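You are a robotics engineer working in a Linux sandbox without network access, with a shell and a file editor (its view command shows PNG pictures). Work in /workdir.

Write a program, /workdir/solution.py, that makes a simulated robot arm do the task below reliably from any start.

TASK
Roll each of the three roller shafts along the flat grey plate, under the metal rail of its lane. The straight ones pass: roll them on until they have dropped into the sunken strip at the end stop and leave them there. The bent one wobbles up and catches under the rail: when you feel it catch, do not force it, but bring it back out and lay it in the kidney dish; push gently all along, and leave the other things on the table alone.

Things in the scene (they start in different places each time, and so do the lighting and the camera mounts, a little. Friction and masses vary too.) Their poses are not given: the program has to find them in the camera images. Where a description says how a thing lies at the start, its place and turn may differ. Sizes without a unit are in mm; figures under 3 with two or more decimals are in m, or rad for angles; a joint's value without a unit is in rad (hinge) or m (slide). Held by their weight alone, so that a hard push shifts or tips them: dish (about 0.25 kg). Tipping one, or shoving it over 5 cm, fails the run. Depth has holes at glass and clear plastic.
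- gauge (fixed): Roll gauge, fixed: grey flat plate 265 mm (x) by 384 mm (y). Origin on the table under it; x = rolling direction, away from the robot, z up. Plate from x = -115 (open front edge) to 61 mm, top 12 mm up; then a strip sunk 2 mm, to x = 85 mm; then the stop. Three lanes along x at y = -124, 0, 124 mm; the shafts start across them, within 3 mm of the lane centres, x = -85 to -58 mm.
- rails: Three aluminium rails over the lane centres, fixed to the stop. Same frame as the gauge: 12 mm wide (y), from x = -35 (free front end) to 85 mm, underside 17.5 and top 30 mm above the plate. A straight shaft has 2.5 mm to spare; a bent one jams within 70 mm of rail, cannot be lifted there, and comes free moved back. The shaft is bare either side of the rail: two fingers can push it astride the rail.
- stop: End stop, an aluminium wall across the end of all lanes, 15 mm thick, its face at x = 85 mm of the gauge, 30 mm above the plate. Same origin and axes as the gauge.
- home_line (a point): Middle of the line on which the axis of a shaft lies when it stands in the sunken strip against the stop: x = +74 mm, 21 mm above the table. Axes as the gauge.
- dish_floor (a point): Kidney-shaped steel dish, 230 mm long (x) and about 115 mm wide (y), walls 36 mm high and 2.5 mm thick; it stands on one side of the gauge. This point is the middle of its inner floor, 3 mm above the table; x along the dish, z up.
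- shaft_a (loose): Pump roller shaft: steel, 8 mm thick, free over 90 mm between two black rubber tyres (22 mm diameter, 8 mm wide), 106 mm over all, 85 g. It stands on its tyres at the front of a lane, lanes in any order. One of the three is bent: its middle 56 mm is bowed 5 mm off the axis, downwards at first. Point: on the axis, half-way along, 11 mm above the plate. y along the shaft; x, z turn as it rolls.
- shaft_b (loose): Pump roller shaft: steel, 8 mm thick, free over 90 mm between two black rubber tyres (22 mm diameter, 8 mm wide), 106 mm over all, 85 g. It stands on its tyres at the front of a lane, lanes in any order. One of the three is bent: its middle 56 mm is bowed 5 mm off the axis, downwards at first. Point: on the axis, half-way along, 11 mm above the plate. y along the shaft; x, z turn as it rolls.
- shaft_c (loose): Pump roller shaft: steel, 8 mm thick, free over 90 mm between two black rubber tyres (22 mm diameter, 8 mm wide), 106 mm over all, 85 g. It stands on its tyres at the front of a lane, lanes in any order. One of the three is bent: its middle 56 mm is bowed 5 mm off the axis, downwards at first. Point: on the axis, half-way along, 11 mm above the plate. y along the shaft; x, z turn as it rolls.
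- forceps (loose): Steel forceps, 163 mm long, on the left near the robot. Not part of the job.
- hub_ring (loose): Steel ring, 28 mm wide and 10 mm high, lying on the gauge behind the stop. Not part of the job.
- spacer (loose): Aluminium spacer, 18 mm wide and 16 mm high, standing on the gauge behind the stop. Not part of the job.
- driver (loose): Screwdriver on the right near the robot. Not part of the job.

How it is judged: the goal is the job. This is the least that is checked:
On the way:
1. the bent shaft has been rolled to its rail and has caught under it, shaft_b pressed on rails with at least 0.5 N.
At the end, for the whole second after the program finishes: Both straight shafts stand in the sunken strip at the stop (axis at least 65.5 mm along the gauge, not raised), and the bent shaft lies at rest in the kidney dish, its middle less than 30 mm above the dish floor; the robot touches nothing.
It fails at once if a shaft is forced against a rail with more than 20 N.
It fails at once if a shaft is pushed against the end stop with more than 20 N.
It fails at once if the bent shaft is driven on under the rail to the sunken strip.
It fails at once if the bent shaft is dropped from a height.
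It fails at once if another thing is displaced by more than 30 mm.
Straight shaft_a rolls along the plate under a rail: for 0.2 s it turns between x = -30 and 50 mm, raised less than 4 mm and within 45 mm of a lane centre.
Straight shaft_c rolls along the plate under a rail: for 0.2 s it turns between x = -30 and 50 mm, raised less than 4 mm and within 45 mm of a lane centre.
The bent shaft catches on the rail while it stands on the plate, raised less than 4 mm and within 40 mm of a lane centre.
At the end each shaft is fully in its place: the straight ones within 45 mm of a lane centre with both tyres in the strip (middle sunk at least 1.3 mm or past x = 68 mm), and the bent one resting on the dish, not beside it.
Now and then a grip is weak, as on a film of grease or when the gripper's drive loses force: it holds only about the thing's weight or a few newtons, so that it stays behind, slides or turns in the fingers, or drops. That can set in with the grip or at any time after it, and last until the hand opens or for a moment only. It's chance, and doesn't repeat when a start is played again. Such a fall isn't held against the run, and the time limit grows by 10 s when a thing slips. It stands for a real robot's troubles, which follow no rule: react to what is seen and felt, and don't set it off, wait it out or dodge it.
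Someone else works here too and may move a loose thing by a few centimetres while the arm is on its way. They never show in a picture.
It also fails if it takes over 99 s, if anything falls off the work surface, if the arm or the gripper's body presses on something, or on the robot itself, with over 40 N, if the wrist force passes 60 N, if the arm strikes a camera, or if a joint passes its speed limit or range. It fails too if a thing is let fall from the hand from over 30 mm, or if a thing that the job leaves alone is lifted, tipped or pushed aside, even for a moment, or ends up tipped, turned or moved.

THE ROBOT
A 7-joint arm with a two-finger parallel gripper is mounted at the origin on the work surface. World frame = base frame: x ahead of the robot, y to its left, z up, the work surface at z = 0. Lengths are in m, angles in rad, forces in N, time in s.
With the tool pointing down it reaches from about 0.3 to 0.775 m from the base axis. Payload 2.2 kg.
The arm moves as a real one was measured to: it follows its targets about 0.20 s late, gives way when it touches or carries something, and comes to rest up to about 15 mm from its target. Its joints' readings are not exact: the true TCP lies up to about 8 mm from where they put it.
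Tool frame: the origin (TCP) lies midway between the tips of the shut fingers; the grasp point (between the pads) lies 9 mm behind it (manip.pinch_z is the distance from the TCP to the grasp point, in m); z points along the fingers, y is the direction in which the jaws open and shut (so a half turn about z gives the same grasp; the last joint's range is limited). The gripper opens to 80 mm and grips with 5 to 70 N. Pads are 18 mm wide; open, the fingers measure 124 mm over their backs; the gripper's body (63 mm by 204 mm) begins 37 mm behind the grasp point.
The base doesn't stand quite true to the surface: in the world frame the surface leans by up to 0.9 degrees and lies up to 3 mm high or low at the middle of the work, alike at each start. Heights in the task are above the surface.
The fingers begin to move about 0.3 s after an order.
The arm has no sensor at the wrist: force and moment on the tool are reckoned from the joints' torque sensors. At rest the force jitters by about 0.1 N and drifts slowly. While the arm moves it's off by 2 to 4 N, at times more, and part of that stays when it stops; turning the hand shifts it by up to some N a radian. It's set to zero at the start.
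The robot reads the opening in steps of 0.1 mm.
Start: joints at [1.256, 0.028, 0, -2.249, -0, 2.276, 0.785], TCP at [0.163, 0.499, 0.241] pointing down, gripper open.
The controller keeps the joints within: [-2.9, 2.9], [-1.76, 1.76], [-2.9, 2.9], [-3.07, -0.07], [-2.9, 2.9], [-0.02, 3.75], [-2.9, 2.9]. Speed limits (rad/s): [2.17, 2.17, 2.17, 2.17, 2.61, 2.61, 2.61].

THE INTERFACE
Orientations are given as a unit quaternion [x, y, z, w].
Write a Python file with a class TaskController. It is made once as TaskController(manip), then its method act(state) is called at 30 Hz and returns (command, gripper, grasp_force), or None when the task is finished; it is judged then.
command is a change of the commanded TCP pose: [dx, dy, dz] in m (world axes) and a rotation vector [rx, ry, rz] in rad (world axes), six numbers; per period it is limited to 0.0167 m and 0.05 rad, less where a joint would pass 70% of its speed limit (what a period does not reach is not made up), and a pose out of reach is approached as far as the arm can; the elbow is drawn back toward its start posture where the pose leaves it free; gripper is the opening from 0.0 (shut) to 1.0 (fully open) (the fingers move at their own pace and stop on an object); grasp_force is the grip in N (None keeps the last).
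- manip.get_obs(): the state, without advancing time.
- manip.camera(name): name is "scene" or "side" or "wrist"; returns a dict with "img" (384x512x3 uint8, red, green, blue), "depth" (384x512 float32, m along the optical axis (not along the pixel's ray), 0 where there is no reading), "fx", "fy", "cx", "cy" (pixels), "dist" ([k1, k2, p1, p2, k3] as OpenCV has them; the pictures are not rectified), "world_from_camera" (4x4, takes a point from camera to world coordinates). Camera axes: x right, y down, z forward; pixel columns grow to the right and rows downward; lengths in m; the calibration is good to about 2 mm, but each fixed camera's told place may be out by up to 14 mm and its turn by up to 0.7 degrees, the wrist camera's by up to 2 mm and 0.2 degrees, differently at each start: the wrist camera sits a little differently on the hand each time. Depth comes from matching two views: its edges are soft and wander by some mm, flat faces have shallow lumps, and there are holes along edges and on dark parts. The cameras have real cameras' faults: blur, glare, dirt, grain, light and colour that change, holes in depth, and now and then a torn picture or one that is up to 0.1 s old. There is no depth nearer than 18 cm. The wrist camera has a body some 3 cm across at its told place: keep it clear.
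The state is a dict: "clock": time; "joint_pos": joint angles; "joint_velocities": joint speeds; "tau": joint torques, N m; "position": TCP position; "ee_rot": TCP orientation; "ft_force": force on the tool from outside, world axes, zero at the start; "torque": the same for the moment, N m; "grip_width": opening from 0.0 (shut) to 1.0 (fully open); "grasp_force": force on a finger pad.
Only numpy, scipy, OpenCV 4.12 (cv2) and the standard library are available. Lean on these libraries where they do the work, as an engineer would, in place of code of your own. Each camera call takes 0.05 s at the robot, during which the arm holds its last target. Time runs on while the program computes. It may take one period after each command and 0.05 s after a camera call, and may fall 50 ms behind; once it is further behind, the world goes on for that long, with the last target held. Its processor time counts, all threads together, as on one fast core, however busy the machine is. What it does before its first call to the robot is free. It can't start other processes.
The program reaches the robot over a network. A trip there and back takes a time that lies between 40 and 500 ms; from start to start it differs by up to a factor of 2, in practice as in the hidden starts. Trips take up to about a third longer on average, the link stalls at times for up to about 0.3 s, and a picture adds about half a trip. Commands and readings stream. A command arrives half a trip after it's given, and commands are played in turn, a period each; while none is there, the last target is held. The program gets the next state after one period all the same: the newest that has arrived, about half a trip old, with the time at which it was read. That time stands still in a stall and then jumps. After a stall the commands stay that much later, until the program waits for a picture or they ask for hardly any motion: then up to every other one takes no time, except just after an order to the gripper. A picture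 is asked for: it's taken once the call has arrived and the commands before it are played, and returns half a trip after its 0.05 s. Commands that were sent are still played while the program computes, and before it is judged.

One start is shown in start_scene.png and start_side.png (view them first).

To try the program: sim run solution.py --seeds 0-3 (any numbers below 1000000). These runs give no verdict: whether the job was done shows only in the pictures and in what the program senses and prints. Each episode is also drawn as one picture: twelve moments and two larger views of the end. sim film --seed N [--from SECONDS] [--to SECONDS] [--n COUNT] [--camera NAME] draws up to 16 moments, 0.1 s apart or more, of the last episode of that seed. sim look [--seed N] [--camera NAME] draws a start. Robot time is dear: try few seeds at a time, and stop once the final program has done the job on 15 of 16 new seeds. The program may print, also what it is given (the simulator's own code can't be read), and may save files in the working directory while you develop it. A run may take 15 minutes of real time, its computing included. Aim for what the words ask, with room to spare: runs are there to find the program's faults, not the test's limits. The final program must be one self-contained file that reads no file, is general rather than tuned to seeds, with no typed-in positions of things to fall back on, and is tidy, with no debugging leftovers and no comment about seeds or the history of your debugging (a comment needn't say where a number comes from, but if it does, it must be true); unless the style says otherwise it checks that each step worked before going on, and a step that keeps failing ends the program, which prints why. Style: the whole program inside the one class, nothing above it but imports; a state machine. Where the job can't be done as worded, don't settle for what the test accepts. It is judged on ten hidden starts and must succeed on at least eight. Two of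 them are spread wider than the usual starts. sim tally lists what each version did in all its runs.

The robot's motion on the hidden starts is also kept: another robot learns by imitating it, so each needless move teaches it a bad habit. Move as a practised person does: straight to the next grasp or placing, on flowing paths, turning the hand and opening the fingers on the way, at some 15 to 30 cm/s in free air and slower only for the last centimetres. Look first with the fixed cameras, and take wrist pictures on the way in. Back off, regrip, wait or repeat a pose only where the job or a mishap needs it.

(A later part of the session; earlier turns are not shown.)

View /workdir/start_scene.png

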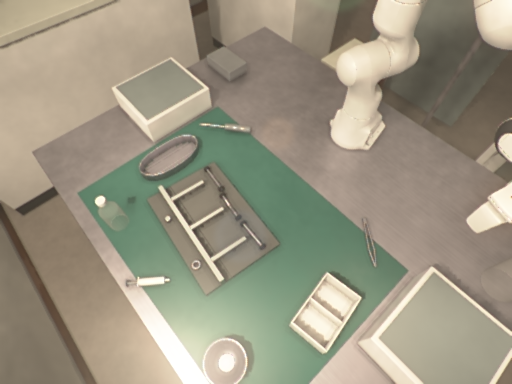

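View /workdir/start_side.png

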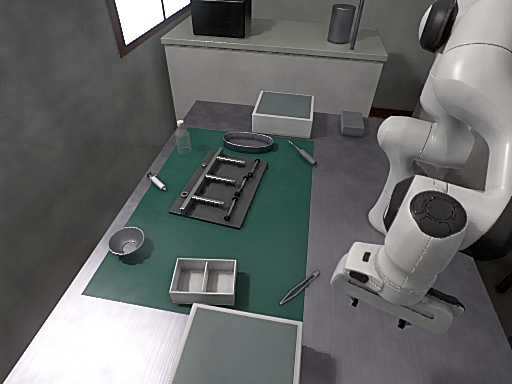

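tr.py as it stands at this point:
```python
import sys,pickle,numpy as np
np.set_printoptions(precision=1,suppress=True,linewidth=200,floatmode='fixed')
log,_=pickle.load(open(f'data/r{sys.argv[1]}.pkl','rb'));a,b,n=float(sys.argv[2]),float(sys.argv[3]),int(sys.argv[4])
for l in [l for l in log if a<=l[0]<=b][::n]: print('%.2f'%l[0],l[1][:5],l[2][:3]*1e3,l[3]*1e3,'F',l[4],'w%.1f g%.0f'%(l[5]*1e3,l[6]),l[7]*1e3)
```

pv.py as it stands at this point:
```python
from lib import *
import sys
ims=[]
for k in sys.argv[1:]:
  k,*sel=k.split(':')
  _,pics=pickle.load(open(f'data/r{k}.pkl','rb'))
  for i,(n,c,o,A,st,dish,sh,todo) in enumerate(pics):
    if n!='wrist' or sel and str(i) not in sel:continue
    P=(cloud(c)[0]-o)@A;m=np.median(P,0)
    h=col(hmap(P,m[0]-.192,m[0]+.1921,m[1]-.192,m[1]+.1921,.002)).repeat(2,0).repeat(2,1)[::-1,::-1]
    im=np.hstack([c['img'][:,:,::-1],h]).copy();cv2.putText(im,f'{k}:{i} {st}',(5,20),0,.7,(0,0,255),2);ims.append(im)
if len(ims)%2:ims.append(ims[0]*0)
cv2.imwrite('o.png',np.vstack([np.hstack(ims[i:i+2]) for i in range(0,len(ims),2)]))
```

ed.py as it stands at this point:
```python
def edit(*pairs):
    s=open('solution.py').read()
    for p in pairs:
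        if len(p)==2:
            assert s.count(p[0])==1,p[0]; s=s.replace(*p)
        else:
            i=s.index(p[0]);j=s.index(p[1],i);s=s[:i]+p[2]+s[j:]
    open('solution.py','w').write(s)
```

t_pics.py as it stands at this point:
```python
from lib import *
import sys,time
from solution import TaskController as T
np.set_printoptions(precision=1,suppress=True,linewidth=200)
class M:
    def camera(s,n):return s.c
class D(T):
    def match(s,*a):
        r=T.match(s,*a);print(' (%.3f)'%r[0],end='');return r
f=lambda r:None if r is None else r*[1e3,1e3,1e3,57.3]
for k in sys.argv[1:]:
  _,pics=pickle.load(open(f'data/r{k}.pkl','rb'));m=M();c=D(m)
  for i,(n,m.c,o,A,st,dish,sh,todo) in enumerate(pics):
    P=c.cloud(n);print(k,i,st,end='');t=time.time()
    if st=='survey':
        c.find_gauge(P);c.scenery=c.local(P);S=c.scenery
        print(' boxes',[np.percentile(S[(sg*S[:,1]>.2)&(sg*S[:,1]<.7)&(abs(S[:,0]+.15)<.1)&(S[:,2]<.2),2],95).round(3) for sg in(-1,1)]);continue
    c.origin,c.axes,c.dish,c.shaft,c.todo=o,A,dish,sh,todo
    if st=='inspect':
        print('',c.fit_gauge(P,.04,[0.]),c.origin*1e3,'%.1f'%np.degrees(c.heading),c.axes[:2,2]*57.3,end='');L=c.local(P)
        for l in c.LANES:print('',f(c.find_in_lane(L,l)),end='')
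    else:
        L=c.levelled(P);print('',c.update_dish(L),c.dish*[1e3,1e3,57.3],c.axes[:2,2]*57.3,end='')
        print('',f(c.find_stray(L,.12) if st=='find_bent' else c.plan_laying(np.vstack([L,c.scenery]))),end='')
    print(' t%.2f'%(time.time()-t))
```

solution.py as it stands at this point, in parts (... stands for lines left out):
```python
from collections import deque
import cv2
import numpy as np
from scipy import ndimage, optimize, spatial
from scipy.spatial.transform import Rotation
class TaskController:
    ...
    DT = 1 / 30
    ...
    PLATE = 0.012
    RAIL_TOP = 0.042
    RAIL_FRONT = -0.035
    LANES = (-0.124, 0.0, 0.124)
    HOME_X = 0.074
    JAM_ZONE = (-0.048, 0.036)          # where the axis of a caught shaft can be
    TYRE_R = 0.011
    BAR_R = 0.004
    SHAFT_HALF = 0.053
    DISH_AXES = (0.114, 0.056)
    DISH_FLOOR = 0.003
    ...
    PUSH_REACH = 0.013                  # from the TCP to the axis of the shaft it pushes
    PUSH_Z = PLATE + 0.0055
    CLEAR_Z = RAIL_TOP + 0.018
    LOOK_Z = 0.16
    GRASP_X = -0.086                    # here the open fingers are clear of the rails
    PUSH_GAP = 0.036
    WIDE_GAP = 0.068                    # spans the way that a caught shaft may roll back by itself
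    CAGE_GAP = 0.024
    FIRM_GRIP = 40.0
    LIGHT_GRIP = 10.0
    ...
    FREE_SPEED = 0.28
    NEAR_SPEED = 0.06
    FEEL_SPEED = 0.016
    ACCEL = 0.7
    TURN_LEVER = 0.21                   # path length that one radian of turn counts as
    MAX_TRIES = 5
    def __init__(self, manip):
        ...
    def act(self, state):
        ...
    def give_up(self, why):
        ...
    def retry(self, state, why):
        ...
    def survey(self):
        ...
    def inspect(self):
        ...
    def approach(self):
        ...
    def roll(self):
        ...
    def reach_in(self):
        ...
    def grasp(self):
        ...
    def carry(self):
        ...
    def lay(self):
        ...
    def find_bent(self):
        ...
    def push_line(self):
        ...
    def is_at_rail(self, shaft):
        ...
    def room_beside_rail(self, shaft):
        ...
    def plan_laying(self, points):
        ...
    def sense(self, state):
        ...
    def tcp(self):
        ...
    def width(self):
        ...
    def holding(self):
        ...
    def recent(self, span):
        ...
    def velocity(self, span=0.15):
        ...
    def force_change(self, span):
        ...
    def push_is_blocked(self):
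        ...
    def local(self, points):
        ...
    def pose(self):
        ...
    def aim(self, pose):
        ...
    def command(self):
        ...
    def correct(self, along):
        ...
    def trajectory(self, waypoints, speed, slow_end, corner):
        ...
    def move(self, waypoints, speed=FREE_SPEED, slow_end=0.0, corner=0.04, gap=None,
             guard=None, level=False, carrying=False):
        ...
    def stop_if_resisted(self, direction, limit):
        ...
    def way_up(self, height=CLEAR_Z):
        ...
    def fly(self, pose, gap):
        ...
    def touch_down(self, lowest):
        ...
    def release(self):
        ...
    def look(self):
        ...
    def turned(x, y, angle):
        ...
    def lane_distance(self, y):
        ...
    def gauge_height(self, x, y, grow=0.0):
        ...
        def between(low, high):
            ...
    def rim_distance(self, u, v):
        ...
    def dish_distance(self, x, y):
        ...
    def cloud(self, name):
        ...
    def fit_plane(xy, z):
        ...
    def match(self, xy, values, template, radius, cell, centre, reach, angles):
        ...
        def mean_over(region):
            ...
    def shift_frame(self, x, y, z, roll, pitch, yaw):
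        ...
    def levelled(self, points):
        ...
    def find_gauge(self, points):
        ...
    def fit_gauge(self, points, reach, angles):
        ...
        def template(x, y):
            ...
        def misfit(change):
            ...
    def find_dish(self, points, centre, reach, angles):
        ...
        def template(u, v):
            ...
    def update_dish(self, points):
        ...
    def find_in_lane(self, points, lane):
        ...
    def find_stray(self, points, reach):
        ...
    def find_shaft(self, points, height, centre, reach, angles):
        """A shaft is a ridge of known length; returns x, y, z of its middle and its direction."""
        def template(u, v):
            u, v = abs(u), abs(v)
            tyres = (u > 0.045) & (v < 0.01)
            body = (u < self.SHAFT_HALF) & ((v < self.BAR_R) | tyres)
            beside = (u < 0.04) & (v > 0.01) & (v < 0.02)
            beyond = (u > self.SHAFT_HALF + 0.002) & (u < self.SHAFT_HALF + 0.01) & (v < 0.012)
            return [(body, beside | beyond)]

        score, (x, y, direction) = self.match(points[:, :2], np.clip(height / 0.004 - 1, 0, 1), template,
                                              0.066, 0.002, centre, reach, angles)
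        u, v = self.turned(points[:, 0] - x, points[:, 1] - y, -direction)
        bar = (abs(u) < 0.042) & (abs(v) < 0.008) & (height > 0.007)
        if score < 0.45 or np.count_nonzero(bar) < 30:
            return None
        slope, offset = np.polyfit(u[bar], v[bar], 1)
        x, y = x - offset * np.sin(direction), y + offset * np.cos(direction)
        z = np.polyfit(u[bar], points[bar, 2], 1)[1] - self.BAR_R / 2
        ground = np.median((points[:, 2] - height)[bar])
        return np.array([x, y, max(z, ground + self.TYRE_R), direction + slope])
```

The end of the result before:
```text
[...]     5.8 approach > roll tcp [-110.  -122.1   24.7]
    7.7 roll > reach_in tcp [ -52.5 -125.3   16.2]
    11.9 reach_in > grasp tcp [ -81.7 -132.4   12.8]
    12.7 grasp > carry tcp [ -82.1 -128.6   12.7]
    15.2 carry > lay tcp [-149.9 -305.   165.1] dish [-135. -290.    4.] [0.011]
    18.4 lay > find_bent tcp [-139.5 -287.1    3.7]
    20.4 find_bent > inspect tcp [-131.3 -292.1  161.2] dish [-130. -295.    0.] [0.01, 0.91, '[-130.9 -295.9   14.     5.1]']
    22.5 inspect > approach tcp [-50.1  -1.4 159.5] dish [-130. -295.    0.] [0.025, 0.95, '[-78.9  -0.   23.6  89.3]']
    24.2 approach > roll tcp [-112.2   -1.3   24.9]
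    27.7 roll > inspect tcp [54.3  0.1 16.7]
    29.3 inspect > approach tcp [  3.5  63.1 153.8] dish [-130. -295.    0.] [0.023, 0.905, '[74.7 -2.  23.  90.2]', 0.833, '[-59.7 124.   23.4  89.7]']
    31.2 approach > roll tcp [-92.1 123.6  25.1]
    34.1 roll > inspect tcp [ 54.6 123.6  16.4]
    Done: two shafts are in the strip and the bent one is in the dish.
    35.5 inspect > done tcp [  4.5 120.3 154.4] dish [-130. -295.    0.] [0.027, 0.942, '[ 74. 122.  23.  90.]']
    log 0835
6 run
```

```bash
cd /workdir; python3 tr.py 0945 6.6 11.3 3;echo; python3 tr.py 0945 12.3 15.7 4; echo; python3 tr.py 0945 19.6 21.5 3; echo; python3 tr.py 2919 34.4 38 3; python3 pv.py 6067:2 2919:6 7818:4:5; sim film --seed 7 --from 35 --to 38.2 --n 16 --camera wrist;  sim film --seed 6 --from 7 --to 14.5 --n 16 --camera wrist
```

View /workdir/o.png

```text
6.62 roll [ -74.3 -122.0   17.5] [ -99.5 -119.5   20.9] F [ 1.2 -4.7 -1.1] w36.0 g0 [-0.0 -0.4 -0.5]
6.69 roll [ -68.3 -122.0   17.5] [ -94.8 -119.6   20.9] F [ 0.8 -4.7 -0.4] w36.0 g0 [-0.0 -0.7 -0.9]
6.82 roll [ -62.3 -122.0   17.5] [ -87.6 -119.9   21.4] F [-0.6 -3.4  2.6] w36.0 g2 [-0.0 -1.0 -1.3]
6.91 roll [ -57.3 -122.0   17.5] [ -82.7 -120.0   22.8] F [-1.5 -3.3  5.0] w36.0 g3 [-0.0 -1.2 -1.9]
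7.01 roll [ -55.1 -122.0   17.5] [ -76.5 -119.9   25.0] F [-0.7 -3.1  4.6] w36.0 g3 [-0.0 -1.5 -2.6]
7.12 roll [ -53.5 -122.0   17.5] [ -69.1 -120.0   26.3] F [-1.1 -3.5  5.9] w36.0 g3 [-0.0 -1.8 -3.3]
7.21 roll [ -51.9 -122.0   17.5] [ -63.1 -120.0   27.0] F [-0.5 -4.5  7.3] w36.0 g3 [-0.0 -2.0 -4.0]
7.31 roll [ -50.3 -122.0   17.5] [ -58.0 -120.0   27.3] F [ 0.1 -3.3  8.8] w36.0 g4 [-0.0 -2.3 -4.8]
7.42 roll [ -48.7 -122.0   17.5] [ -54.2 -120.0   27.4] F [ 0.7 -3.4  9.0] w36.0 g4 [-0.0 -2.5 -5.5]
7.51 roll [ -47.1 -122.0   17.5] [ -51.8 -120.0   27.3] F [ 0.6 -3.5  9.4] w36.0 g4 [-0.0 -2.8 -6.2]
7.61 roll [ -45.5 -122.0   17.5] [ -49.6 -120.0   27.2] F [ 1.1 -3.4  9.8] w36.0 g4 [-0.0 -3.0 -6.9]
7.71 roll [ -43.9 -122.0   17.5] [ -47.4 -120.0   27.1] F [ 1.6 -2.4 10.5] w36.0 g5 [-0.0 -3.3 -7.6]
7.81 roll [ -42.3 -122.0   17.5] [ -45.3 -119.9   27.0] F [ 1.9 -2.4 10.2] w36.0 g5 [-0.0 -3.5 -8.3]
7.91 roll [ -40.7 -122.0   17.5] [ -43.2 -119.9   26.8] F [ 1.9 -2.1 10.5] w36.0 g5 [-0.0 -3.8 -9.1]
8.01 roll [ -39.1 -122.0   17.5] [ -41.0 -119.9   26.5] F [ 2.1 -2.1 11.1] w36.0 g5 [-0.0 -4.1 -9.8]
8.12 roll [ -37.5 -122.0   17.5] [ -38.7 -119.9   26.3] F [ 1.6 -2.0 11.3] w36.0 g5 [ -0.0  -4.3 -10.5]
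8.22 roll [ -35.9 -122.0   17.5] [ -36.8 -119.9   26.0] F [ 1.7 -2.2 11.4] w36.0 g5 [ -0.0  -4.6 -11.2]
8.32 roll [ -34.3 -122.0   17.5] [ -34.8 -119.9   25.7] F [ 1.9 -1.4 11.3] w36.0 g5 [ -0.0  -4.9 -11.9]
8.42 roll [ -32.7 -122.0   17.5] [ -32.9 -120.0   25.5] F [ 1.6 -1.1 11.8] w36.0 g5 [ -0.0  -5.1 -12.6]
8.51 roll [ -31.1 -122.0   17.5] [ -31.3 -120.0   25.4] F [ 1.3 -0.9 12.4] w36.0 g6 [ -0.0  -5.4 -13.3]
8.62 roll [ -29.5 -122.0   17.5] [ -29.7 -120.0   25.2] F [ 1.0 -0.3 13.3] w36.0 g6 [ -0.0  -5.6 -14.1]
8.71 roll [ -27.9 -122.0   17.5] [ -28.3 -120.0   25.1] F [ 0.9 -0.0 13.6] w36.0 g6 [ -0.0  -5.9 -14.8]
8.80 roll [ -26.3 -122.0   17.5] [ -26.9 -120.0   25.0] F [ 0.7  0.0 13.6] w36.0 g6 [ -0.1  -6.1 -15.5]
8.92 roll [ -24.7 -122.0   17.5] [ -24.8 -120.0   24.8] F [ 0.7 -0.3 14.0] w36.0 g6 [ -0.1  -6.4 -16.0]
9.00 roll [ -23.1 -122.0   17.5] [ -23.1 -120.1   24.9] F [ 1.4  0.4 13.2] w36.0 g6 [ -0.1  -6.6 -16.0]
9.11 roll [ -21.5 -122.0   17.5] [ -21.0 -120.2   24.6] F [ 1.4  0.3 14.2] w36.0 g7 [ -0.1  -6.9 -16.0]
9.21 roll [ -19.9 -122.0   17.5] [ -19.3 -120.3   24.5] F [ 1.3 -0.3 13.5] w36.0 g6 [ -0.1  -7.1 -16.0]
9.31 roll [ -18.3 -122.0   17.5] [ -17.7 -120.4   24.2] F [ 1.7 -0.6 14.5] w36.0 g7 [ -0.1  -7.3 -16.0]
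9.41 roll [ -16.7 -122.0   17.5] [ -16.0 -120.4   24.1] F [ 2.2 -1.4 13.1] w36.0 g6 [ -0.1  -7.5 -16.0]
9.51 roll [ -15.1 -122.0   17.5] [ -14.3 -120.4   23.9] F [ 2.2 -1.7 13.0] w36.0 g6 [ -0.1  -7.7 -16.0]
9.61 roll [ -13.5 -122.0   17.5] [ -12.6 -120.5   23.7] F [ 2.7 -1.5 13.5] w36.0 g6 [ -0.1  -7.9 -16.0]
9.72 roll [ -11.9 -122.0   17.5] [ -10.8 -120.5   23.5] F [ 2.8 -1.5 12.6] w36.0 g6 [ -0.1  -8.1 -16.0]
9.81 roll [ -10.3 -122.0   17.5] [  -9.4 -120.9   23.0] F [ 3.8 -2.6  9.6] w36.0 g4 [ -0.1  -8.3 -16.0]
9.91 roll [  -8.7 -122.0   17.5] [ -10.3 -122.7   18.8] F [ 3.0 -4.2  2.2] w36.0 g1 [ -0.1  -8.2 -16.0]
10.00 roll [  -7.1 -122.0   17.5] [ -13.8 -125.3   11.0] F [ 2.2 -2.2  1.7] w36.0 g2 [ -0.1  -7.9 -15.6]
10.11 roll [  -5.5 -122.0   17.5] [ -13.5 -125.4   11.0] F [-0.3 -0.8  6.6] w36.0 g3 [ -0.1  -7.5 -14.9]
10.21 reach [  -5.3 -122.0   17.7] [ -13.4 -125.4   11.0] F [-1.0 -1.0  7.4] w36.0 g3 [ -0.1  -7.2 -14.4]
10.30 reach [ -10.5 -122.0   18.9] [ -13.4 -125.4   11.0] F [-1.5 -1.1  7.0] w36.0 g3 [ -0.1  -7.2 -14.4]
10.40 reach [ -20.9 -122.0   23.1] [ -13.3 -125.4   11.0] F [-2.5 -1.4  6.9] w36.0 g3 [ -0.1  -7.2 -14.4]
10.48 reach [ -25.4 -122.0   35.1] [ -13.3 -125.4   11.0] F [-2.0 -1.2  6.4] w36.0 g3 [ -0.1  -7.2 -14.4]
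10.61 reach [ -25.4 -122.0   50.8] [ -13.4 -125.5   11.0] F [-1.1 -0.5  7.1] w36.0 g3 [ -0.1  -7.2 -14.4]
10.72 reach [ -25.2 -121.5   58.9] [ -13.5 -125.5   10.9] F [ 1.5 -0.6  6.7] w36.0 g3 [ -0.1  -7.2 -14.4]
10.81 reach [ -24.7 -120.3   60.0] [ -13.7 -125.5   11.1] F [ 3.1 -1.8  1.8] w36.0 g1 [ -0.1  -7.2 -14.4]
10.90 reach [ -24.0 -118.7   60.0] [ -15.4 -126.7   12.0] F [ 1.4 -3.1 -0.6] w36.0 g0 [ -0.1  -7.2 -14.4]
11.01 reach [ -23.1 -116.6   60.0] [ -17.0 -128.5   18.2] F [ 0.6 -3.4 -1.5] w36.0 g0 [ -0.1  -7.2 -14.4]
11.11 reach [ -22.1 -114.5   60.0] [ -16.7 -129.4   28.0] F [ 0.7 -5.1 -0.2] w36.0 g0 [ -0.1  -7.2 -14.4]
11.21 reach [ -21.2 -112.4   60.0] [ -16.1 -128.2   36.1] F [ 3.1 -5.1  0.2] w37.6 g0 [ -0.1  -7.2 -14.4]

12.38 reach [-14.4 -97.0  29.3] [ -12.6 -103.3   43.8] F [-2.9 -2.4  2.1] w68.0 g0 [ -0.1  -7.2 -14.4]
12.52 reach [-14.4 -97.0  21.3] [ -14.8 -102.1   39.3] F [-1.3 -1.7  3.0] w68.0 g0 [ -0.1  -7.2 -14.4]
12.64 reach [-14.4 -97.0  17.0] [ -18.0 -100.4   31.8] F [-1.3 -1.8  1.8] w68.0 g0 [ -0.1  -7.2 -14.4]
12.78 reach [-15.1 -97.0  17.6] [ -20.2 -100.5   23.4] F [-1.2 -1.4  0.9] w68.0 g0 [ -0.1  -7.2 -14.4]
12.91 reach [-20.9 -97.0  19.8] [ -21.1 -101.0   15.2] F [-1.8  0.1  0.7] w68.0 g0 [ -0.1  -7.2 -14.4]
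13.04 reach [-28.9 -97.0  20.0] [ -21.1 -101.2   11.4] F [-7.1  1.4  9.7] w68.0 g5 [ -0.1  -7.2 -14.4]
13.18 reach [-36.9 -97.0  20.0] [ -21.1 -101.4   11.4] F [-7.5  1.5 10.2] w68.0 g5 [ -0.1  -7.2 -13.7]
13.32 reach [-44.9 -97.0  20.0] [ -21.1 -101.6   11.4] F [-5.6  1.8  8.5] w68.0 g4 [ -0.1  -7.2 -12.7]
13.44 reach [-52.9 -97.0  20.0] [ -20.8 -102.3   11.1] F [0.6 1.0 2.8] w61.9 g2 [ -0.1  -7.2 -11.7]
13.58 reach [-60.9 -97.0  20.0] [ -21.4 -103.4   10.5] F [-1.2  0.8  9.4] w48.3 g5 [ -0.1  -7.2 -10.8]
13.71 reach [-68.9 -97.0  20.0] [ -26.9 -103.6   10.6] F [1.2 0.2 5.7] w35.9 g3 [-0.1 -7.2 -9.8]
13.85 reach [-76.9 -97.0  20.0] [ -33.8 -103.5   10.6] F [ 3.2 -0.5  4.9] w25.1 g2 [-0.1 -7.1 -8.9]
13.97 reach [-84.3 -99.3  19.7] [ -39.4 -103.6   10.7] F [ 3.2 -0.2  3.9] w24.1 g3 [-0.1 -7.1 -7.9]
14.12 reach [ -86.0 -106.8   18.7] [ -47.4 -103.4   10.8] F [3.0 0.6 4.0] w24.0 g3 [-0.1 -7.1 -6.9]
14.24 reach [ -86.0 -114.8   17.7] [ -55.5 -103.2   10.8] F [2.3 0.9 3.4] w24.0 g2 [-0.1 -7.1 -6.0]
14.38 reach [ -86.0 -120.0   17.0] [ -64.3 -103.2   10.8] F [3.0 3.1 3.1] w24.0 g3 [-0.1 -7.1 -5.0]
14.51 reach [ -86.0 -120.0   17.0] [ -71.1 -105.0   10.9] F [-0.1  3.0  3.5] w24.0 g2 [-0.1 -7.1 -5.0]
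14.59 reach [ -86.0 -120.0   17.0] [ -74.2 -108.8   11.0] F [-1.4  3.5  3.9] w24.0 g2 [-0.1 -7.1 -5.0]
14.59 reach [ -86.0 -120.0   17.0] [ -74.2 -108.8   11.0] F [-1.4  3.5  3.9] w24.0 g2 [-0.1 -7.1 -5.0]
14.92 grasp [ -86.0 -120.0   15.0] [ -78.2 -120.5   10.9] F [-1.6  3.7  5.3] w24.0 g2 [-0.1 -7.1 -4.5]
15.05 grasp [ -86.0 -120.0   15.0] [ -78.3 -120.6   10.9] F [-1.4  3.7  5.2] w24.0 g2 [-0.1 -7.0 -3.9]
15.18 grasp [ -86.0 -120.0   15.0] [ -78.3 -120.7   10.9] F [-1.3  4.0  5.3] w24.0 g2 [-0.1 -7.0 -3.2]
15.31 grasp [ -86.0 -120.0   15.0] [ -78.3 -120.8   10.9] F [-1.1  3.8  5.5] w24.0 g2 [-0.1 -7.0 -2.6]
15.44 grasp [ -86.0 -120.0   15.0] [ -78.4 -121.1   10.9] F [-0.9  4.4  5.7] w24.0 g2 [-0.1 -7.0 -1.9]
15.58 grasp [ -86.0 -120.0   15.0] [ -78.8 -122.3   10.9] F [-0.5  2.0  4.7] w18.6 g2 [-0.1 -7.0 -1.2]

19.62 lay [  45.0 -310.0   36.8] [  36.8 -309.3   81.9] F [ 2.5 -4.6 -0.4] w7.0 g40 [-0.1 -7.0 -0.6]
19.72 lay [  45.0 -310.0   30.8] [  35.9 -308.9   60.4] F [ 1.5 -5.0  0.3] w7.0 g40 [-0.1 -7.0 -0.6]
19.82 lay [  45.0 -310.0   24.8] [  35.7 -309.0   42.4] F [ 2.0 -4.4  0.9] w7.0 g40 [-0.1 -7.0 -0.6]
19.92 lay [  45.0 -310.0   18.8] [  36.4 -309.4   33.9] F [ 2.2 -3.4  0.8] w7.0 g40 [-0.1 -7.0 -0.6]
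20.02 lay [  45.0 -310.0   12.8] [  37.5 -309.9   29.1] F [ 1.7 -3.1  1.4] w7.0 g40 [-0.1 -7.0 -0.6]
20.12 lay [  45.0 -310.0    9.2] [  38.4 -310.4   25.3] F [ 1.9 -2.7  1.2] w7.0 g40 [-0.1 -7.0 -0.6]
20.15 lay [  45.0 -310.0    9.0] [  38.5 -310.4   24.3] F [ 2.1 -2.1  1.4] w7.0 g40 [-0.1 -7.0 -0.6]
20.15 lay [  45.0 -310.0    9.0] [  38.5 -310.4   24.3] F [ 2.1 -2.1  1.4] w7.0 g40 [-0.1 -7.0 -0.6]
20.43 lay [  45.0 -310.0    7.4] [  38.6 -310.9   11.3] F [ 0.3 -2.9  3.9] w7.0 g40 [-0.1 -7.0 -0.6]
20.52 lay [  45.0 -310.0    5.8] [  39.3 -311.5   11.1] F [ 0.1 -3.4  3.4] w7.0 g40 [-0.1 -7.0 -0.6]
20.63 lay [  45.0 -310.0    4.2] [  39.9 -311.8   11.5] F [ 0.3 -4.0  2.7] w7.0 g40 [-0.1 -7.0 -0.6]
20.72 lay [  45.0 -310.0    2.6] [  39.9 -311.8   11.4] F [ 0.3 -3.9  2.7] w7.0 g40 [-0.1 -7.0 -0.6]
20.83 find_ [  45.0 -310.0   11.1] [  39.8 -311.8   11.1] F [ 0.3 -3.7  3.5] w7.0 g40 [-0.1 -7.0 -0.6]
20.93 find_ [  45.0 -310.0   11.1] [  39.9 -312.0   10.7] F [ 0.0 -3.8  3.8] w7.0 g40 [-0.1 -7.0 -0.6]
21.02 find_ [  45.0 -310.0   11.1] [  40.2 -312.2   10.3] F [-0.2 -3.9  4.2] w7.0 g40 [-0.1 -7.0 -0.6]
21.13 find_ [  45.0 -310.0   11.1] [  40.3 -312.3    9.4] F [ 0.4 -4.3  4.2] w7.0 g40 [-0.1 -7.0 -0.6]
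21.23 find_ [  45.0 -310.0   11.1] [  40.4 -312.4    9.0] F [ 0.2 -3.9  3.2] w7.0 g40 [-0.1 -7.0 -0.6]
21.33 find_ [  45.0 -310.0   11.1] [  41.3 -312.8    9.7] F [ 1.0 -4.4  1.7] w7.0 g40 [-0.1 -7.0 -0.6]
21.43 find_ [  45.0 -310.0   11.1] [  41.4 -312.9    9.7] F [ 1.3 -4.5  0.9] w8.3 g1 [-0.1 -7.0 -0.6]

34.42 roll [ -64.5 -123.0   17.5] [ -91.4 -123.0   25.2] F [-0.8 -3.4 -0.1] w36.0 g0 [-0.1 -0.6  2.8]
34.53 roll [ -58.5 -123.0   17.5] [ -84.7 -123.0   25.3] F [-1.4 -4.3  2.3] w36.0 g1 [-0.1 -0.6  2.1]
34.62 roll [ -52.5 -123.0   17.5] [ -78.7 -123.2   26.0] F [-1.1 -3.8  0.3] w36.0 g0 [-0.1 -0.6  1.4]
34.72 roll [ -46.5 -123.0   17.5] [ -73.2 -123.2   25.8] F [-1.6 -3.4  2.1] w36.0 g1 [-0.1 -0.6  0.6]
34.83 roll [ -40.5 -123.0   17.5] [ -66.3 -123.4   25.9] F [-2.7 -3.9  2.3] w36.0 g1 [-0.1 -0.5 -0.1]
34.92 roll [ -34.5 -123.0   17.5] [ -60.6 -123.5   26.0] F [-2.9 -4.7  2.1] w36.0 g1 [-0.1 -0.5 -0.8]
35.02 roll [ -28.5 -123.0   17.5] [ -54.4 -123.6   25.9] F [-1.7 -4.5  2.1] w36.0 g2 [-0.1 -0.5 -1.5]
35.12 roll [ -22.5 -123.0   17.5] [ -47.7 -123.7   25.9] F [-1.6 -6.1  2.7] w36.0 g2 [-0.1 -0.4 -2.3]
35.22 roll [ -16.5 -123.0   17.5] [ -42.1 -123.8   25.8] F [-2.0 -5.9  2.8] w36.0 g2 [-0.1 -0.3 -3.0]
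35.33 roll [ -10.5 -123.0   17.5] [ -35.0 -123.9   25.7] F [-2.1 -5.7  4.7] w36.0 g2 [-0.1 -0.2 -3.7]
35.43 roll [  -4.5 -123.0   17.5] [ -28.9 -124.0   25.6] F [-2.2 -6.2  5.2] w36.0 g2 [-0.1 -0.1 -4.4]
35.52 roll [   1.5 -123.0   17.5] [ -23.2 -124.1   25.6] F [-1.7 -5.4  5.0] w36.0 g2 [-0.0  0.0 -5.1]
35.62 roll [   7.5 -123.0   17.5] [ -17.2 -124.2   25.3] F [-1.5 -5.3  5.8] w36.0 g3 [-0.0  0.1 -5.9]
35.73 roll [  13.5 -123.0   17.5] [ -11.1 -124.3   24.9] F [-1.7 -5.3  5.0] w36.0 g2 [-0.0  0.3 -6.6]
35.83 roll [  19.5 -123.0   17.5] [  -5.3 -124.2   23.8] F [-1.0 -4.4  1.1] w36.0 g0 [-0.0  0.4 -7.3]
35.92 roll [  25.5 -123.0   17.5] [  -1.1 -123.0   19.8] F [-1.5 -4.5  0.1] w36.0 g0 [-0.0  0.5 -7.8]
36.03 roll [  31.5 -123.0   17.5] [   3.9 -121.8   15.1] F [-2.2 -4.2 -0.4] w36.0 g0 [-0.0  0.4 -7.7]
36.11 roll [  37.5 -123.0   17.5] [   8.1 -121.3   12.9] F [-1.4 -3.9 -0.3] w36.0 g0 [-0.0  0.2 -7.2]
36.23 roll [  43.5 -123.0   17.5] [  15.1 -121.1   11.5] F [-0.7 -4.2  0.2] w36.0 g0 [-0.0 -0.0 -6.5]
36.33 roll [  49.5 -123.0   17.5] [  21.9 -121.2   11.5] F [-1.3 -3.6  0.4] w36.0 g0 [-0.1 -0.2 -5.8]
36.42 roll [  55.1 -123.0   17.5] [  27.0 -121.3   12.0] F [-1.9 -3.7 -0.5] w36.0 g0 [-0.1 -0.4 -5.1]
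36.52 roll [  58.1 -123.0   17.5] [  33.6 -121.6   12.9] F [-1.3 -3.4  0.6] w36.0 g0 [-0.1 -0.6 -4.5]
36.62 roll [  59.7 -123.0   17.5] [  39.6 -121.8   13.8] F [-2.1 -4.1  0.2] w36.0 g0 [-0.1 -0.8 -4.0]
36.73 roll [  61.3 -123.0   17.5] [  45.4 -121.9   14.5] F [-1.3 -3.3  0.3] w36.0 g0 [-0.1 -0.9 -3.6]
36.83 roll [  62.9 -123.0   17.5] [  50.0 -122.1   14.8] F [-2.3 -3.2  0.2] w36.0 g0 [-0.1 -1.0 -3.3]
36.92 roll [  64.5 -123.0   17.5] [  53.1 -122.3   14.8] F [-2.4 -3.6  0.2] w36.0 g0 [-0.1 -1.1 -3.0]
37.03 inspe [  63.4 -123.0   18.0] [  55.4 -122.5   14.6] F [-2.5 -3.8  0.3] w36.0 g0 [-0.1 -1.1 -2.8]
37.12 inspe [  56.4 -123.0   20.5] [  57.0 -122.6   14.7] F [-1.6 -3.6 -0.1] w36.0 g0 [-0.1 -1.1 -2.8]
37.23 inspe [  51.5 -123.0   29.9] [  58.7 -122.7   14.9] F [-1.2 -3.7 -0.4] w36.0 g0 [-0.1 -1.1 -2.8]
37.32 inspe [  49.7 -123.0   47.6] [  59.4 -122.8   15.1] F [-1.5 -4.2 -0.3] w36.0 g0 [-0.1 -1.1 -2.8]
37.42 inspe [  47.5 -123.0   72.2] [  59.3 -123.0   15.0] F [-1.2 -3.9  0.0] w36.0 g0 [-0.1 -1.1 -2.8]
37.52 inspe [  37.8 -123.2   98.4] [  59.0 -123.4   16.2] F [-1.0 -3.5 -1.6] w36.0 g0 [-0.1 -1.1 -2.8]
37.61 inspe [  22.9 -123.5  121.6] [  58.9 -123.6   22.0] F [ 0.1 -4.5 -3.4] w36.0 g0 [-0.1 -1.1 -2.8]
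37.72 inspe [   9.8 -123.7  139.6] [  59.6 -123.7   39.6] F [ 1.3 -3.0 -4.1] w36.0 g0 [-0.1 -1.1 -2.8]
37.82 inspe [   0.8 -123.9  152.0] [  58.1 -123.8   64.5] F [ 1.0 -3.7 -1.5] w36.0 g0 [-0.1 -1.1 -2.8]
37.92 inspe [  -3.9 -124.0  158.6] [  50.3 -124.1   94.5] F [ 1.0 -3.1 -1.1] w36.0 g0 [-0.1 -1.1 -2.8]
picture: /workdir/pics/part_1_7.png
picture: /workdir/pics/part_2_6.png
```

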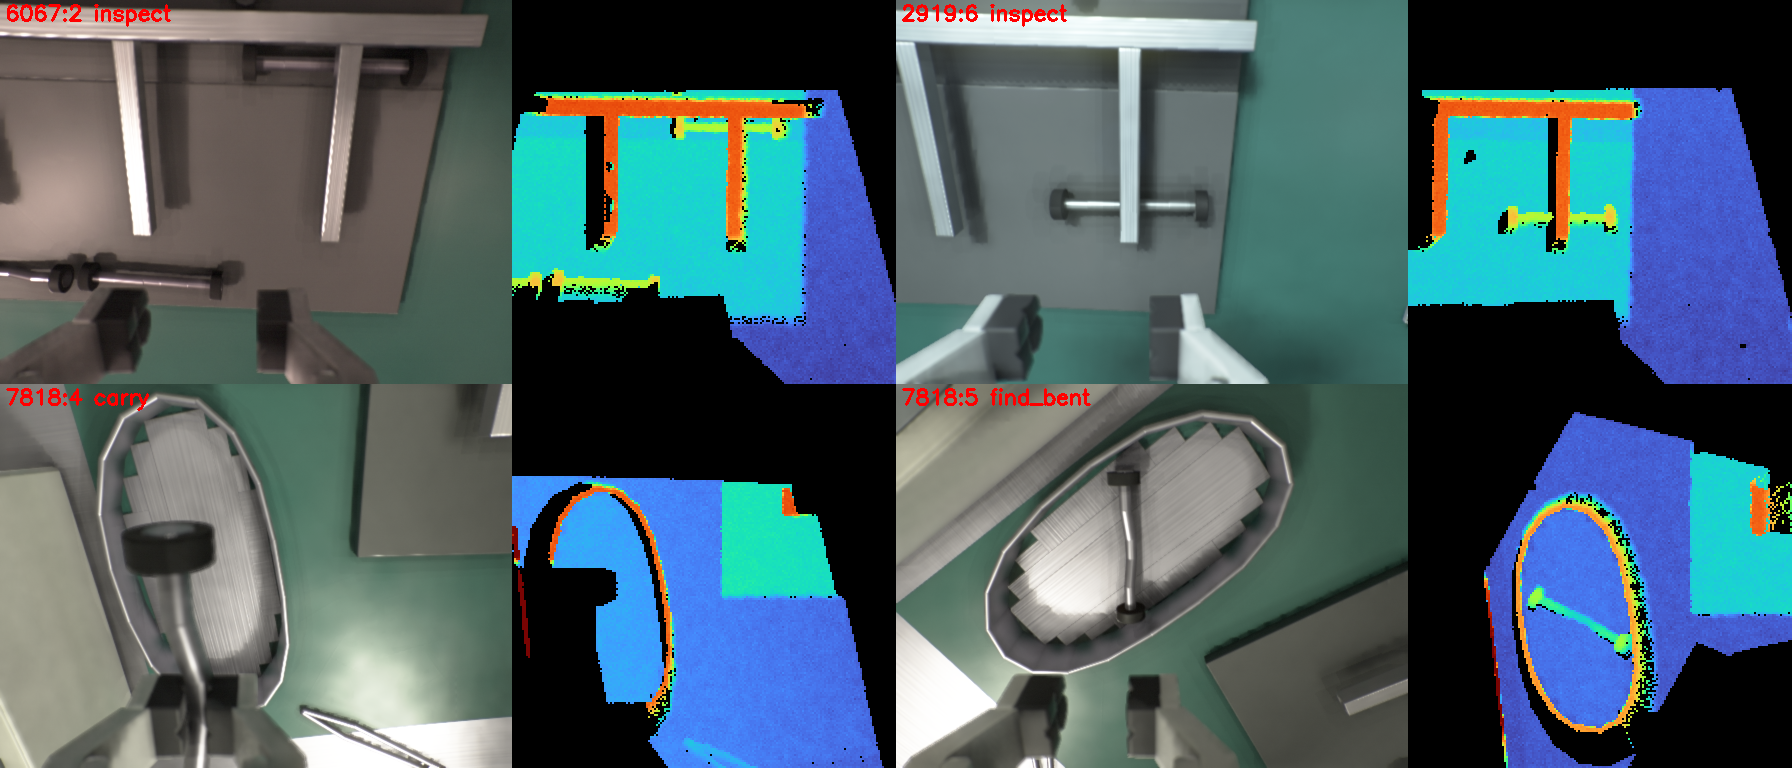

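```bash
cd /workdir; cat > zs.py <<'E'
import sys,pickle,numpy as np,itertools
np.set_printoptions(precision=1,suppress=True,linewidth=200,floatmode='fixed',sign=' ')
for k in sys.argv[1:]:
  log,_=pickle.load(open(f'data/r{k}.pkl','rb'))
  for s,g in itertools.groupby(log,lambda l:l[1]):
    g=list(g)
    if s=='roll': print(k,'r=%.2f'%np.hypot(*g[0][8]['position'][:2]),np.array([l[3][2]-l[2][2]-l[7][2] for l in g[:70:4]])*1e3)
for k in sys.argv[1:]:
  log,_=pickle.load(open(f'data/r{k}.pkl','rb'))
  g=[l for l in log if l[1] in('reach_in','grasp')][-70::5];print(k,'drag',np.array([l[3][2] for l in g])*1e3,np.array([l[6] for l in g]).max().round(1))
E
python3 zs.py 6380 4173 1525 9990 7818 6067 0945 2919 0835
python3 - <<'E'
from ed import edit
edit(("            tyres = (u > 0.045)","        u, v = self.turned(points[:, 0] - x",'''            tyres = (u > 0.045) & (u < self.SHAFT_HALF) & (v < 0.01)
            bar = (u < 0.045) & (v < self.BAR_R)
            by_bar = (u < 0.04) & (v > 0.009) & (v < 0.02)
            by_tyres = (abs(u - 0.049) > 0.006) & (abs(u - 0.049) < 0.013) & (v < 0.01)
            return [(bar | tyres, by_bar), (tyres, by_tyres)]

        score, (x, y, direction) = self.match(points[:, :2], np.clip(height / 0.02, 0, 1), template,
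                                              0.066, 0.002, centre, reach, angles)
'''))
E
python3 t_pics.py 6380 4173 1525 9990 7818 6067 0945 2919 0835 | grep -v "survey\|carry" | sed -E 's/True \[[^]]*\][^(]*//'
```

```text
6380 r=0.55 [ 6.5  2.6  1.6  1.9  2.8  3.7  3.7  3.3  2.4  1.5  1.1  0.9  0.8  0.8  0.8  0.7  0.2]
6380 r=0.54 [ 3.5  1.9  1.9  1.8  2.3  3.7  5.3  6.2  6.6  6.8  6.6  6.2  5.6  5.1  4.3  3.6  3.1  2.5]
6380 r=0.57 [ 9.3  3.4  0.9  0.9  1.0  1.9  2.3  1.7  1.2  1.5  1.9  2.1  2.1  2.2  2.2  2.2  2.2  2.1]
4173 r=0.47 [ 7.8  3.2  2.0  2.1  2.9  4.0  4.4  4.4  4.3  3.9  2.8  1.8  1.2  0.8  0.7  0.8  0.8  0.9]
4173 r=0.49 [ 8.7  3.2  1.5  1.7  2.4  3.2  3.3  3.1  3.0  2.5  1.6  0.8  0.4  0.3  0.3  0.3  0.4  0.6]
4173 r=0.53 [ 9.5  4.0  1.2  1.1  2.1  2.9  2.9  2.6  2.6  2.1  1.2  0.3 -0.1]
1525 r=0.47 [ 7.9  3.7  2.1  2.0  2.8  3.8  4.2  4.2  4.0  3.1  2.2  1.4  1.0  0.8  0.6  0.4]
1525 r=0.45 [ 4.1  2.3  2.2  2.4  2.9  3.9  5.0  5.7  6.0  6.0  5.5  5.0  4.4  3.9  3.4  3.1  2.8  2.6]
1525 r=0.46 [ 9.5  3.9  1.9  2.0  2.1  2.4  2.8  3.2  2.9  2.9  2.9  3.0  2.9  2.8  2.8  2.7  2.7  2.6]
9990 r=0.52 [ 6.9  2.5  1.6  1.6  2.7  3.8  4.3  4.2  4.2  3.9  3.3  2.2  1.1  0.6  0.4  0.3  0.3  0.6]
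9990 r=0.53 [ 9.3  4.0  1.5  1.5  2.4  3.4  3.5  3.3  2.8  1.9  1.1  0.6  0.3  0.0]
9990 r=0.54 [ 3.4  1.4  1.4  1.5  2.4  4.2  5.1  5.5  5.6  5.4  5.1  4.6  3.9  3.5  3.1  2.9  2.6  2.5]
7818 r=0.52 [ 7.7  3.7  2.1  2.2  2.3  2.8  3.8  4.4  4.5  4.3  3.9  2.9  2.1  1.5  1.0  0.6  0.3  0.2]
7818 r=0.48 [ 9.7  7.0  1.9  1.9  2.5  3.3  3.7  3.5  2.8  2.0  1.3  0.9  0.7  0.7  0.7  0.7  0.8  0.9]
7818 r=0.45 [ 8.6  3.3  2.1  2.2  2.8  3.5  3.7  3.5  3.5  3.1  2.0  1.3  0.7  0.5]
6067 r=0.53 [ 5.8  2.3  1.6  1.7  2.7  3.8  4.0  4.0  3.9  3.2  2.0  1.1  0.7  0.5  0.5  0.6  0.7  0.7]
6067 r=0.53 [ 9.8  3.8  1.2  1.3  2.0  3.0  3.5  3.3  3.3  3.3  3.1  2.6  1.5  0.7  0.4  0.2  0.2  0.3]
6067 r=0.57 [ 8.6  3.2  1.2  1.4  2.4  3.2  3.2  3.0  3.0  2.9  2.4  1.5  0.7  0.2]
0945 r=0.44 [  6.7   3.1   2.0   2.2   3.1   4.0   4.7   7.2  11.0  13.0  14.5  15.6  16.4  17.2  18.0  18.6  19.2  19.9]
0945 r=0.43 [ 8.3  3.4  2.0  2.1  2.7  3.8  4.2  4.2  4.2  4.0  3.8  3.5  3.3  3.1  2.9  2.8  2.7  2.7]
0945 r=0.46 [ 10.4   5.1   2.3   2.0   2.8   3.4   3.3   3.1   3.0   3.0   2.9   2.9   2.8   2.8   2.8   2.7   2.7   2.7]
2919 r=0.56 [ 7.7  3.1  1.3  1.4  2.5  3.5  3.6  3.5  3.4  2.7  1.7  0.9  0.5  0.4  0.4  0.5  0.6  0.7]
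2919 r=0.54 [ 8.8  3.6  1.5  1.3  2.6  3.6  3.7  3.3  2.5  1.5  0.9  0.6  0.4]
2919 r=0.51 [  3.5   1.6   1.6   2.0   3.3   4.7   5.7   7.4   8.2   9.3  10.2  11.1  11.9  12.8  13.5  14.0  12.8   7.0]
2919 r=0.57 [ 10.0   4.9   1.7   1.3   2.3   2.9   2.7   2.5   2.5   2.5   2.5   2.5   2.5   2.5   2.5   2.4   1.6]
0835 r=0.46 [ 7.2  3.1  2.0  2.2  3.1  4.0  4.2  4.2  4.0  3.7  2.6  1.6  1.0  0.7  0.5]
0835 r=0.43 [ 4.0  2.3  2.3  2.6  3.4  4.6  5.2  5.5  5.5  5.2  4.8  4.3  3.8  3.5  3.3  3.3  2.5  1.6]
0835 r=0.46 [ 10.1   4.9   2.2   2.0   2.9   3.5   3.4   3.2   3.2   3.1   3.0   3.0   2.9   2.9   2.8   2.8   2.8   2.7]
6380 drag [ 44.0  31.7  21.4  15.8  15.1  14.1  12.6  12.5  12.6  12.7  12.7  12.8  12.7  12.8] 0.9
4173 drag [ 14.8  14.5  12.5  12.2  12.2  12.4  12.4  12.6  12.6  12.6  12.6  12.6  12.5  12.6] 2.4
1525 drag [ 40.2  28.5  19.1  15.5  15.5  15.0  13.1  13.0  13.0  13.0  12.9  12.9  12.9  12.9] 1.9
9990 drag [ 45.8  33.5  22.5  16.9  16.1  15.8  13.4  12.9  13.0  13.2  13.2  13.3  13.1  13.2] 0.8
7818 drag [ 36.8  25.7  18.1  16.0  16.0  14.8  14.0  14.1  14.1  14.2  14.2  14.2  14.1  14.1] 1.0
6067 drag [ 45.6  33.7  22.6  16.5  15.5  15.2  14.7  14.7  14.8  14.8  14.8  14.8  14.8  14.7] 1.3
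0945 drag [ 11.2  10.5  10.6  10.7  10.8  10.8  10.9  11.0  11.0  10.9  10.9  10.9  10.9  10.9] 4.8
2919 drag [ 52.4  38.5  27.2  18.6  16.1  15.9  13.7  12.4  12.5  12.7  13.0  13.4  13.2  13.1] 0.3
0835 drag [ 23.4  17.0  16.1  15.7  13.9  12.6  12.7  12.7  12.7  12.9  12.9  12.9  12.8  12.8] 1.0
6380 1 inspect (0.020) (0.944) [-33.4 -93.9  39.6 172.7] (1.386) [-67.9   0.3  23.5  91.4] (1.358) [-61.1 126.   23.   87.9] t0.37
6380 3 find_bent (0.010) (1.314) [-144.7  310.6   14.     3.9] t0.16
6380 4 inspect (0.026) (1.410) [ -59.9 -130.    23.5   87.4] (1.389) [-67.8   2.   23.4  90.8] (0.750) None t0.37
6380 5 inspect (0.028) (1.286) [ -60.1 -128.    23.2   89.1] (1.332) [74.6  6.  23.  90. ] (0.972) None t0.37
6380 6 inspect (0.024) (1.333) [  74.3 -130.    23.    89.8] (1.262) [ 74.2 -30.   23.6  88.7] (0.028) None t0.34
6380 7 inspect (0.021) (1.300) [  72.9 -130.    23.    89.9] (0.872) [ 71.3 -32.   23.7  84.7] (0.030) None t0.34
4173 1 inspect (0.020) (0.954) [-167.3  -81.    49.4  -89.3] (1.287) [-66.6  -4.   23.4  89.9] (1.440) [-73.3 124.   23.4  90. ] t0.36
4173 2 inspect (0.025) (0.976) [ -74.7 -122.2   23.    90.2] (1.237) [-68.4  -2.   23.2  89.4] (1.328) [ 74.3 124.   23.   89.9] t0.38
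4173 3 inspect (0.028) (0.974) [ -74.6 -121.6   23.    91.2] (1.351) [74.  -2.  23.  90.1] (1.110) [ 67.8  94.   53.  103.6] t0.35
4173 5 find_bent (0.010) (1.342) [-50.4 323.4  14.  -15.6] t0.16
1525 1 inspect (0.016) (1.376) [ -71.3 -122.    23.    88. ] (1.090) [-74.2   4.   23.2  87.2] (0.342) None t0.35
1525 3 find_bent (0.010) (1.281) [  79.8 -314.8   14.    31. ] t0.18
1525 4 inspect (0.025) (0.684) None (1.416) [-75.3   1.7  23.5  87.8] (1.006) [-66.9 128.2  23.3  90.8] t0.41
1525 5 inspect (0.025) (0.945) None (1.312) [73.7 -4.  23.  89.3] (1.262) [-67.7 126.   23.3  90.3] t0.33
1525 6 inspect (0.028) (0.513) None (1.162) [73.9 -6.  23.  89.4] (1.302) [ 74.5 126.   23.   90.1] t0.34
9990 1 inspect (0.020) (0.987) [-145.4  -74.2   41.8  -67.8] (1.271) [-61.9  -4.   23.   90. ] (1.373) [-79.3 124.3  23.2  92.3] t0.36
9990 2 inspect (0.025) (1.151) [ -70.5 -102.1   24.7   87.7] (1.361) [-63.1  -4.   23.   90.3] (1.259) [ 73.7 130.   23.   90.5] t0.34
9990 4 find_bent (0.010) (1.441) [-164.9  346.9   14.    -0.8] t0.16
9990 5 inspect (0.021) (1.419) [ -71.  -124.3   23.5   87.9] (0.814) None (0.027) None t0.37
9990 6 inspect (0.024) (1.355) [  73.5 -126.    23.    89.5] (0.964) None (0.038) None t0.36
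7818 1 inspect (0.022) (1.230) [-72.1 -97.4  25.2  83.8] (1.389) [-58.7  -2.   23.6  88.9] (1.437) [-65.6 124.   23.4  88.6] t0.36
7818 2 inspect (0.026) (1.089) [ -69.9 -122.3   23.    90.5] (1.454) [-58.9  -0.   23.6  89.2] (1.279) [ 74.4 120.   23.   89.9] t0.35
7818 3 inspect (0.028) (1.303) [ -70.5 -124.    23.    90.5] (1.266) [74.  -2.  23.  89.8] (1.085) [ 58.2  95.2  49.9 116.4] t0.38
7818 5 find_bent (0.011) (1.206) [-113.5  312.2   14.    62.3] t0.17
6067 1 inspect (0.018) (1.415) [ -71.4 -120.    23.4   90.7] (1.182) [-80.1   4.   23.3  87.3] (0.173) None t0.36
6067 2 inspect (0.026) (1.251) [  74.7 -118.    23.    90.4] (1.005) [-81.6   2.   23.5  88.3] (1.133) [-82.5  98.2  23.   90.7] t0.43
6067 3 inspect (0.024) (1.215) [  75.9 -100.    23.    91.5] (1.240) [75.  -2.  23.  90.5] (1.024) [-81.  124.   23.   89.3] t0.38
6067 5 find_bent (0.009) (1.244) [-154.  -389.5   14.     7.6] t0.17
0945 1 inspect (0.023) (1.371) [ -82.3 -120.    23.    91.5] (1.006) [-64.3  -0.   23.4  89.6] (0.424) None t0.36
0945 3 find_bent (0.010) (1.332) [  42.6 -311.2   14.     5.4] t0.18
0945 4 inspect (0.021) (0.791) None (1.440) [-64.1  -2.   23.5  89.4] (1.288) [-56.4 126.3  23.5  91.5] t0.35
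0945 5 inspect (0.023) (0.915) None (1.305) [74.1 -4.  23.  89.7] (1.334) [-56.6 126.   23.5  91.4] t0.35
0945 6 inspect (0.028) (0.418) None (1.106) [73.8 -6.  23.  90.1] (1.313) [ 73.8 128.   23.   90. ] t0.40
2919 1 inspect (0.021) (0.956) [-126.1  -75.2   28.8  -35.5] (1.315) [-60.9  -2.   23.   88.4] (1.413) [-73.6 126.   23.3  90.2] t0.34
2919 2 inspect (0.025) (1.023) [ -76.2 -124.4   23.7   90.7] (1.313) [-61.2  -0.   23.   88.6] (1.281) [ 73.9 128.   23.   89.8] t0.37
2919 4 find_bent (0.010) (1.325) [-50.7 295.3  14.   -8.4] t0.19
2919 5 inspect (0.020) (1.453) [ -76.5 -122.    23.3   90.3] (0.627) None (0.012) None t0.36
2919 6 inspect (0.025) (1.416) [ -14.2 -122.    23.6   91. ] (0.932) None (0.028) None t0.37
2919 7 inspect (0.025) (1.338) [  74.2 -120.    23.    90.2] (0.937) None (0.025) None t0.34
0835 1 inspect (0.021) (1.347) [ -78.1 -126.    23.    88.4] (1.027) [-79.5   2.   23.2  89.7] (0.380) None t0.38
0835 3 find_bent (0.010) (1.309) [-130.9 -295.9   14.     5.1] t0.19
0835 4 inspect (0.025) (0.624) None (1.493) [-78.9  -0.   23.6  89.3] (1.102) [-58.8 126.   23.6  89.9] t0.45
0835 5 inspect (0.023) (0.927) None (1.327) [74.7 -2.  23.  90.2] (1.341) [-59.7 124.   23.4  89.7] t0.36
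0835 6 inspect (0.027) (0.464) None (1.133) [73.8 -4.  23.  90. ] (1.287) [ 74. 122.  23.  90.] t0.36
```

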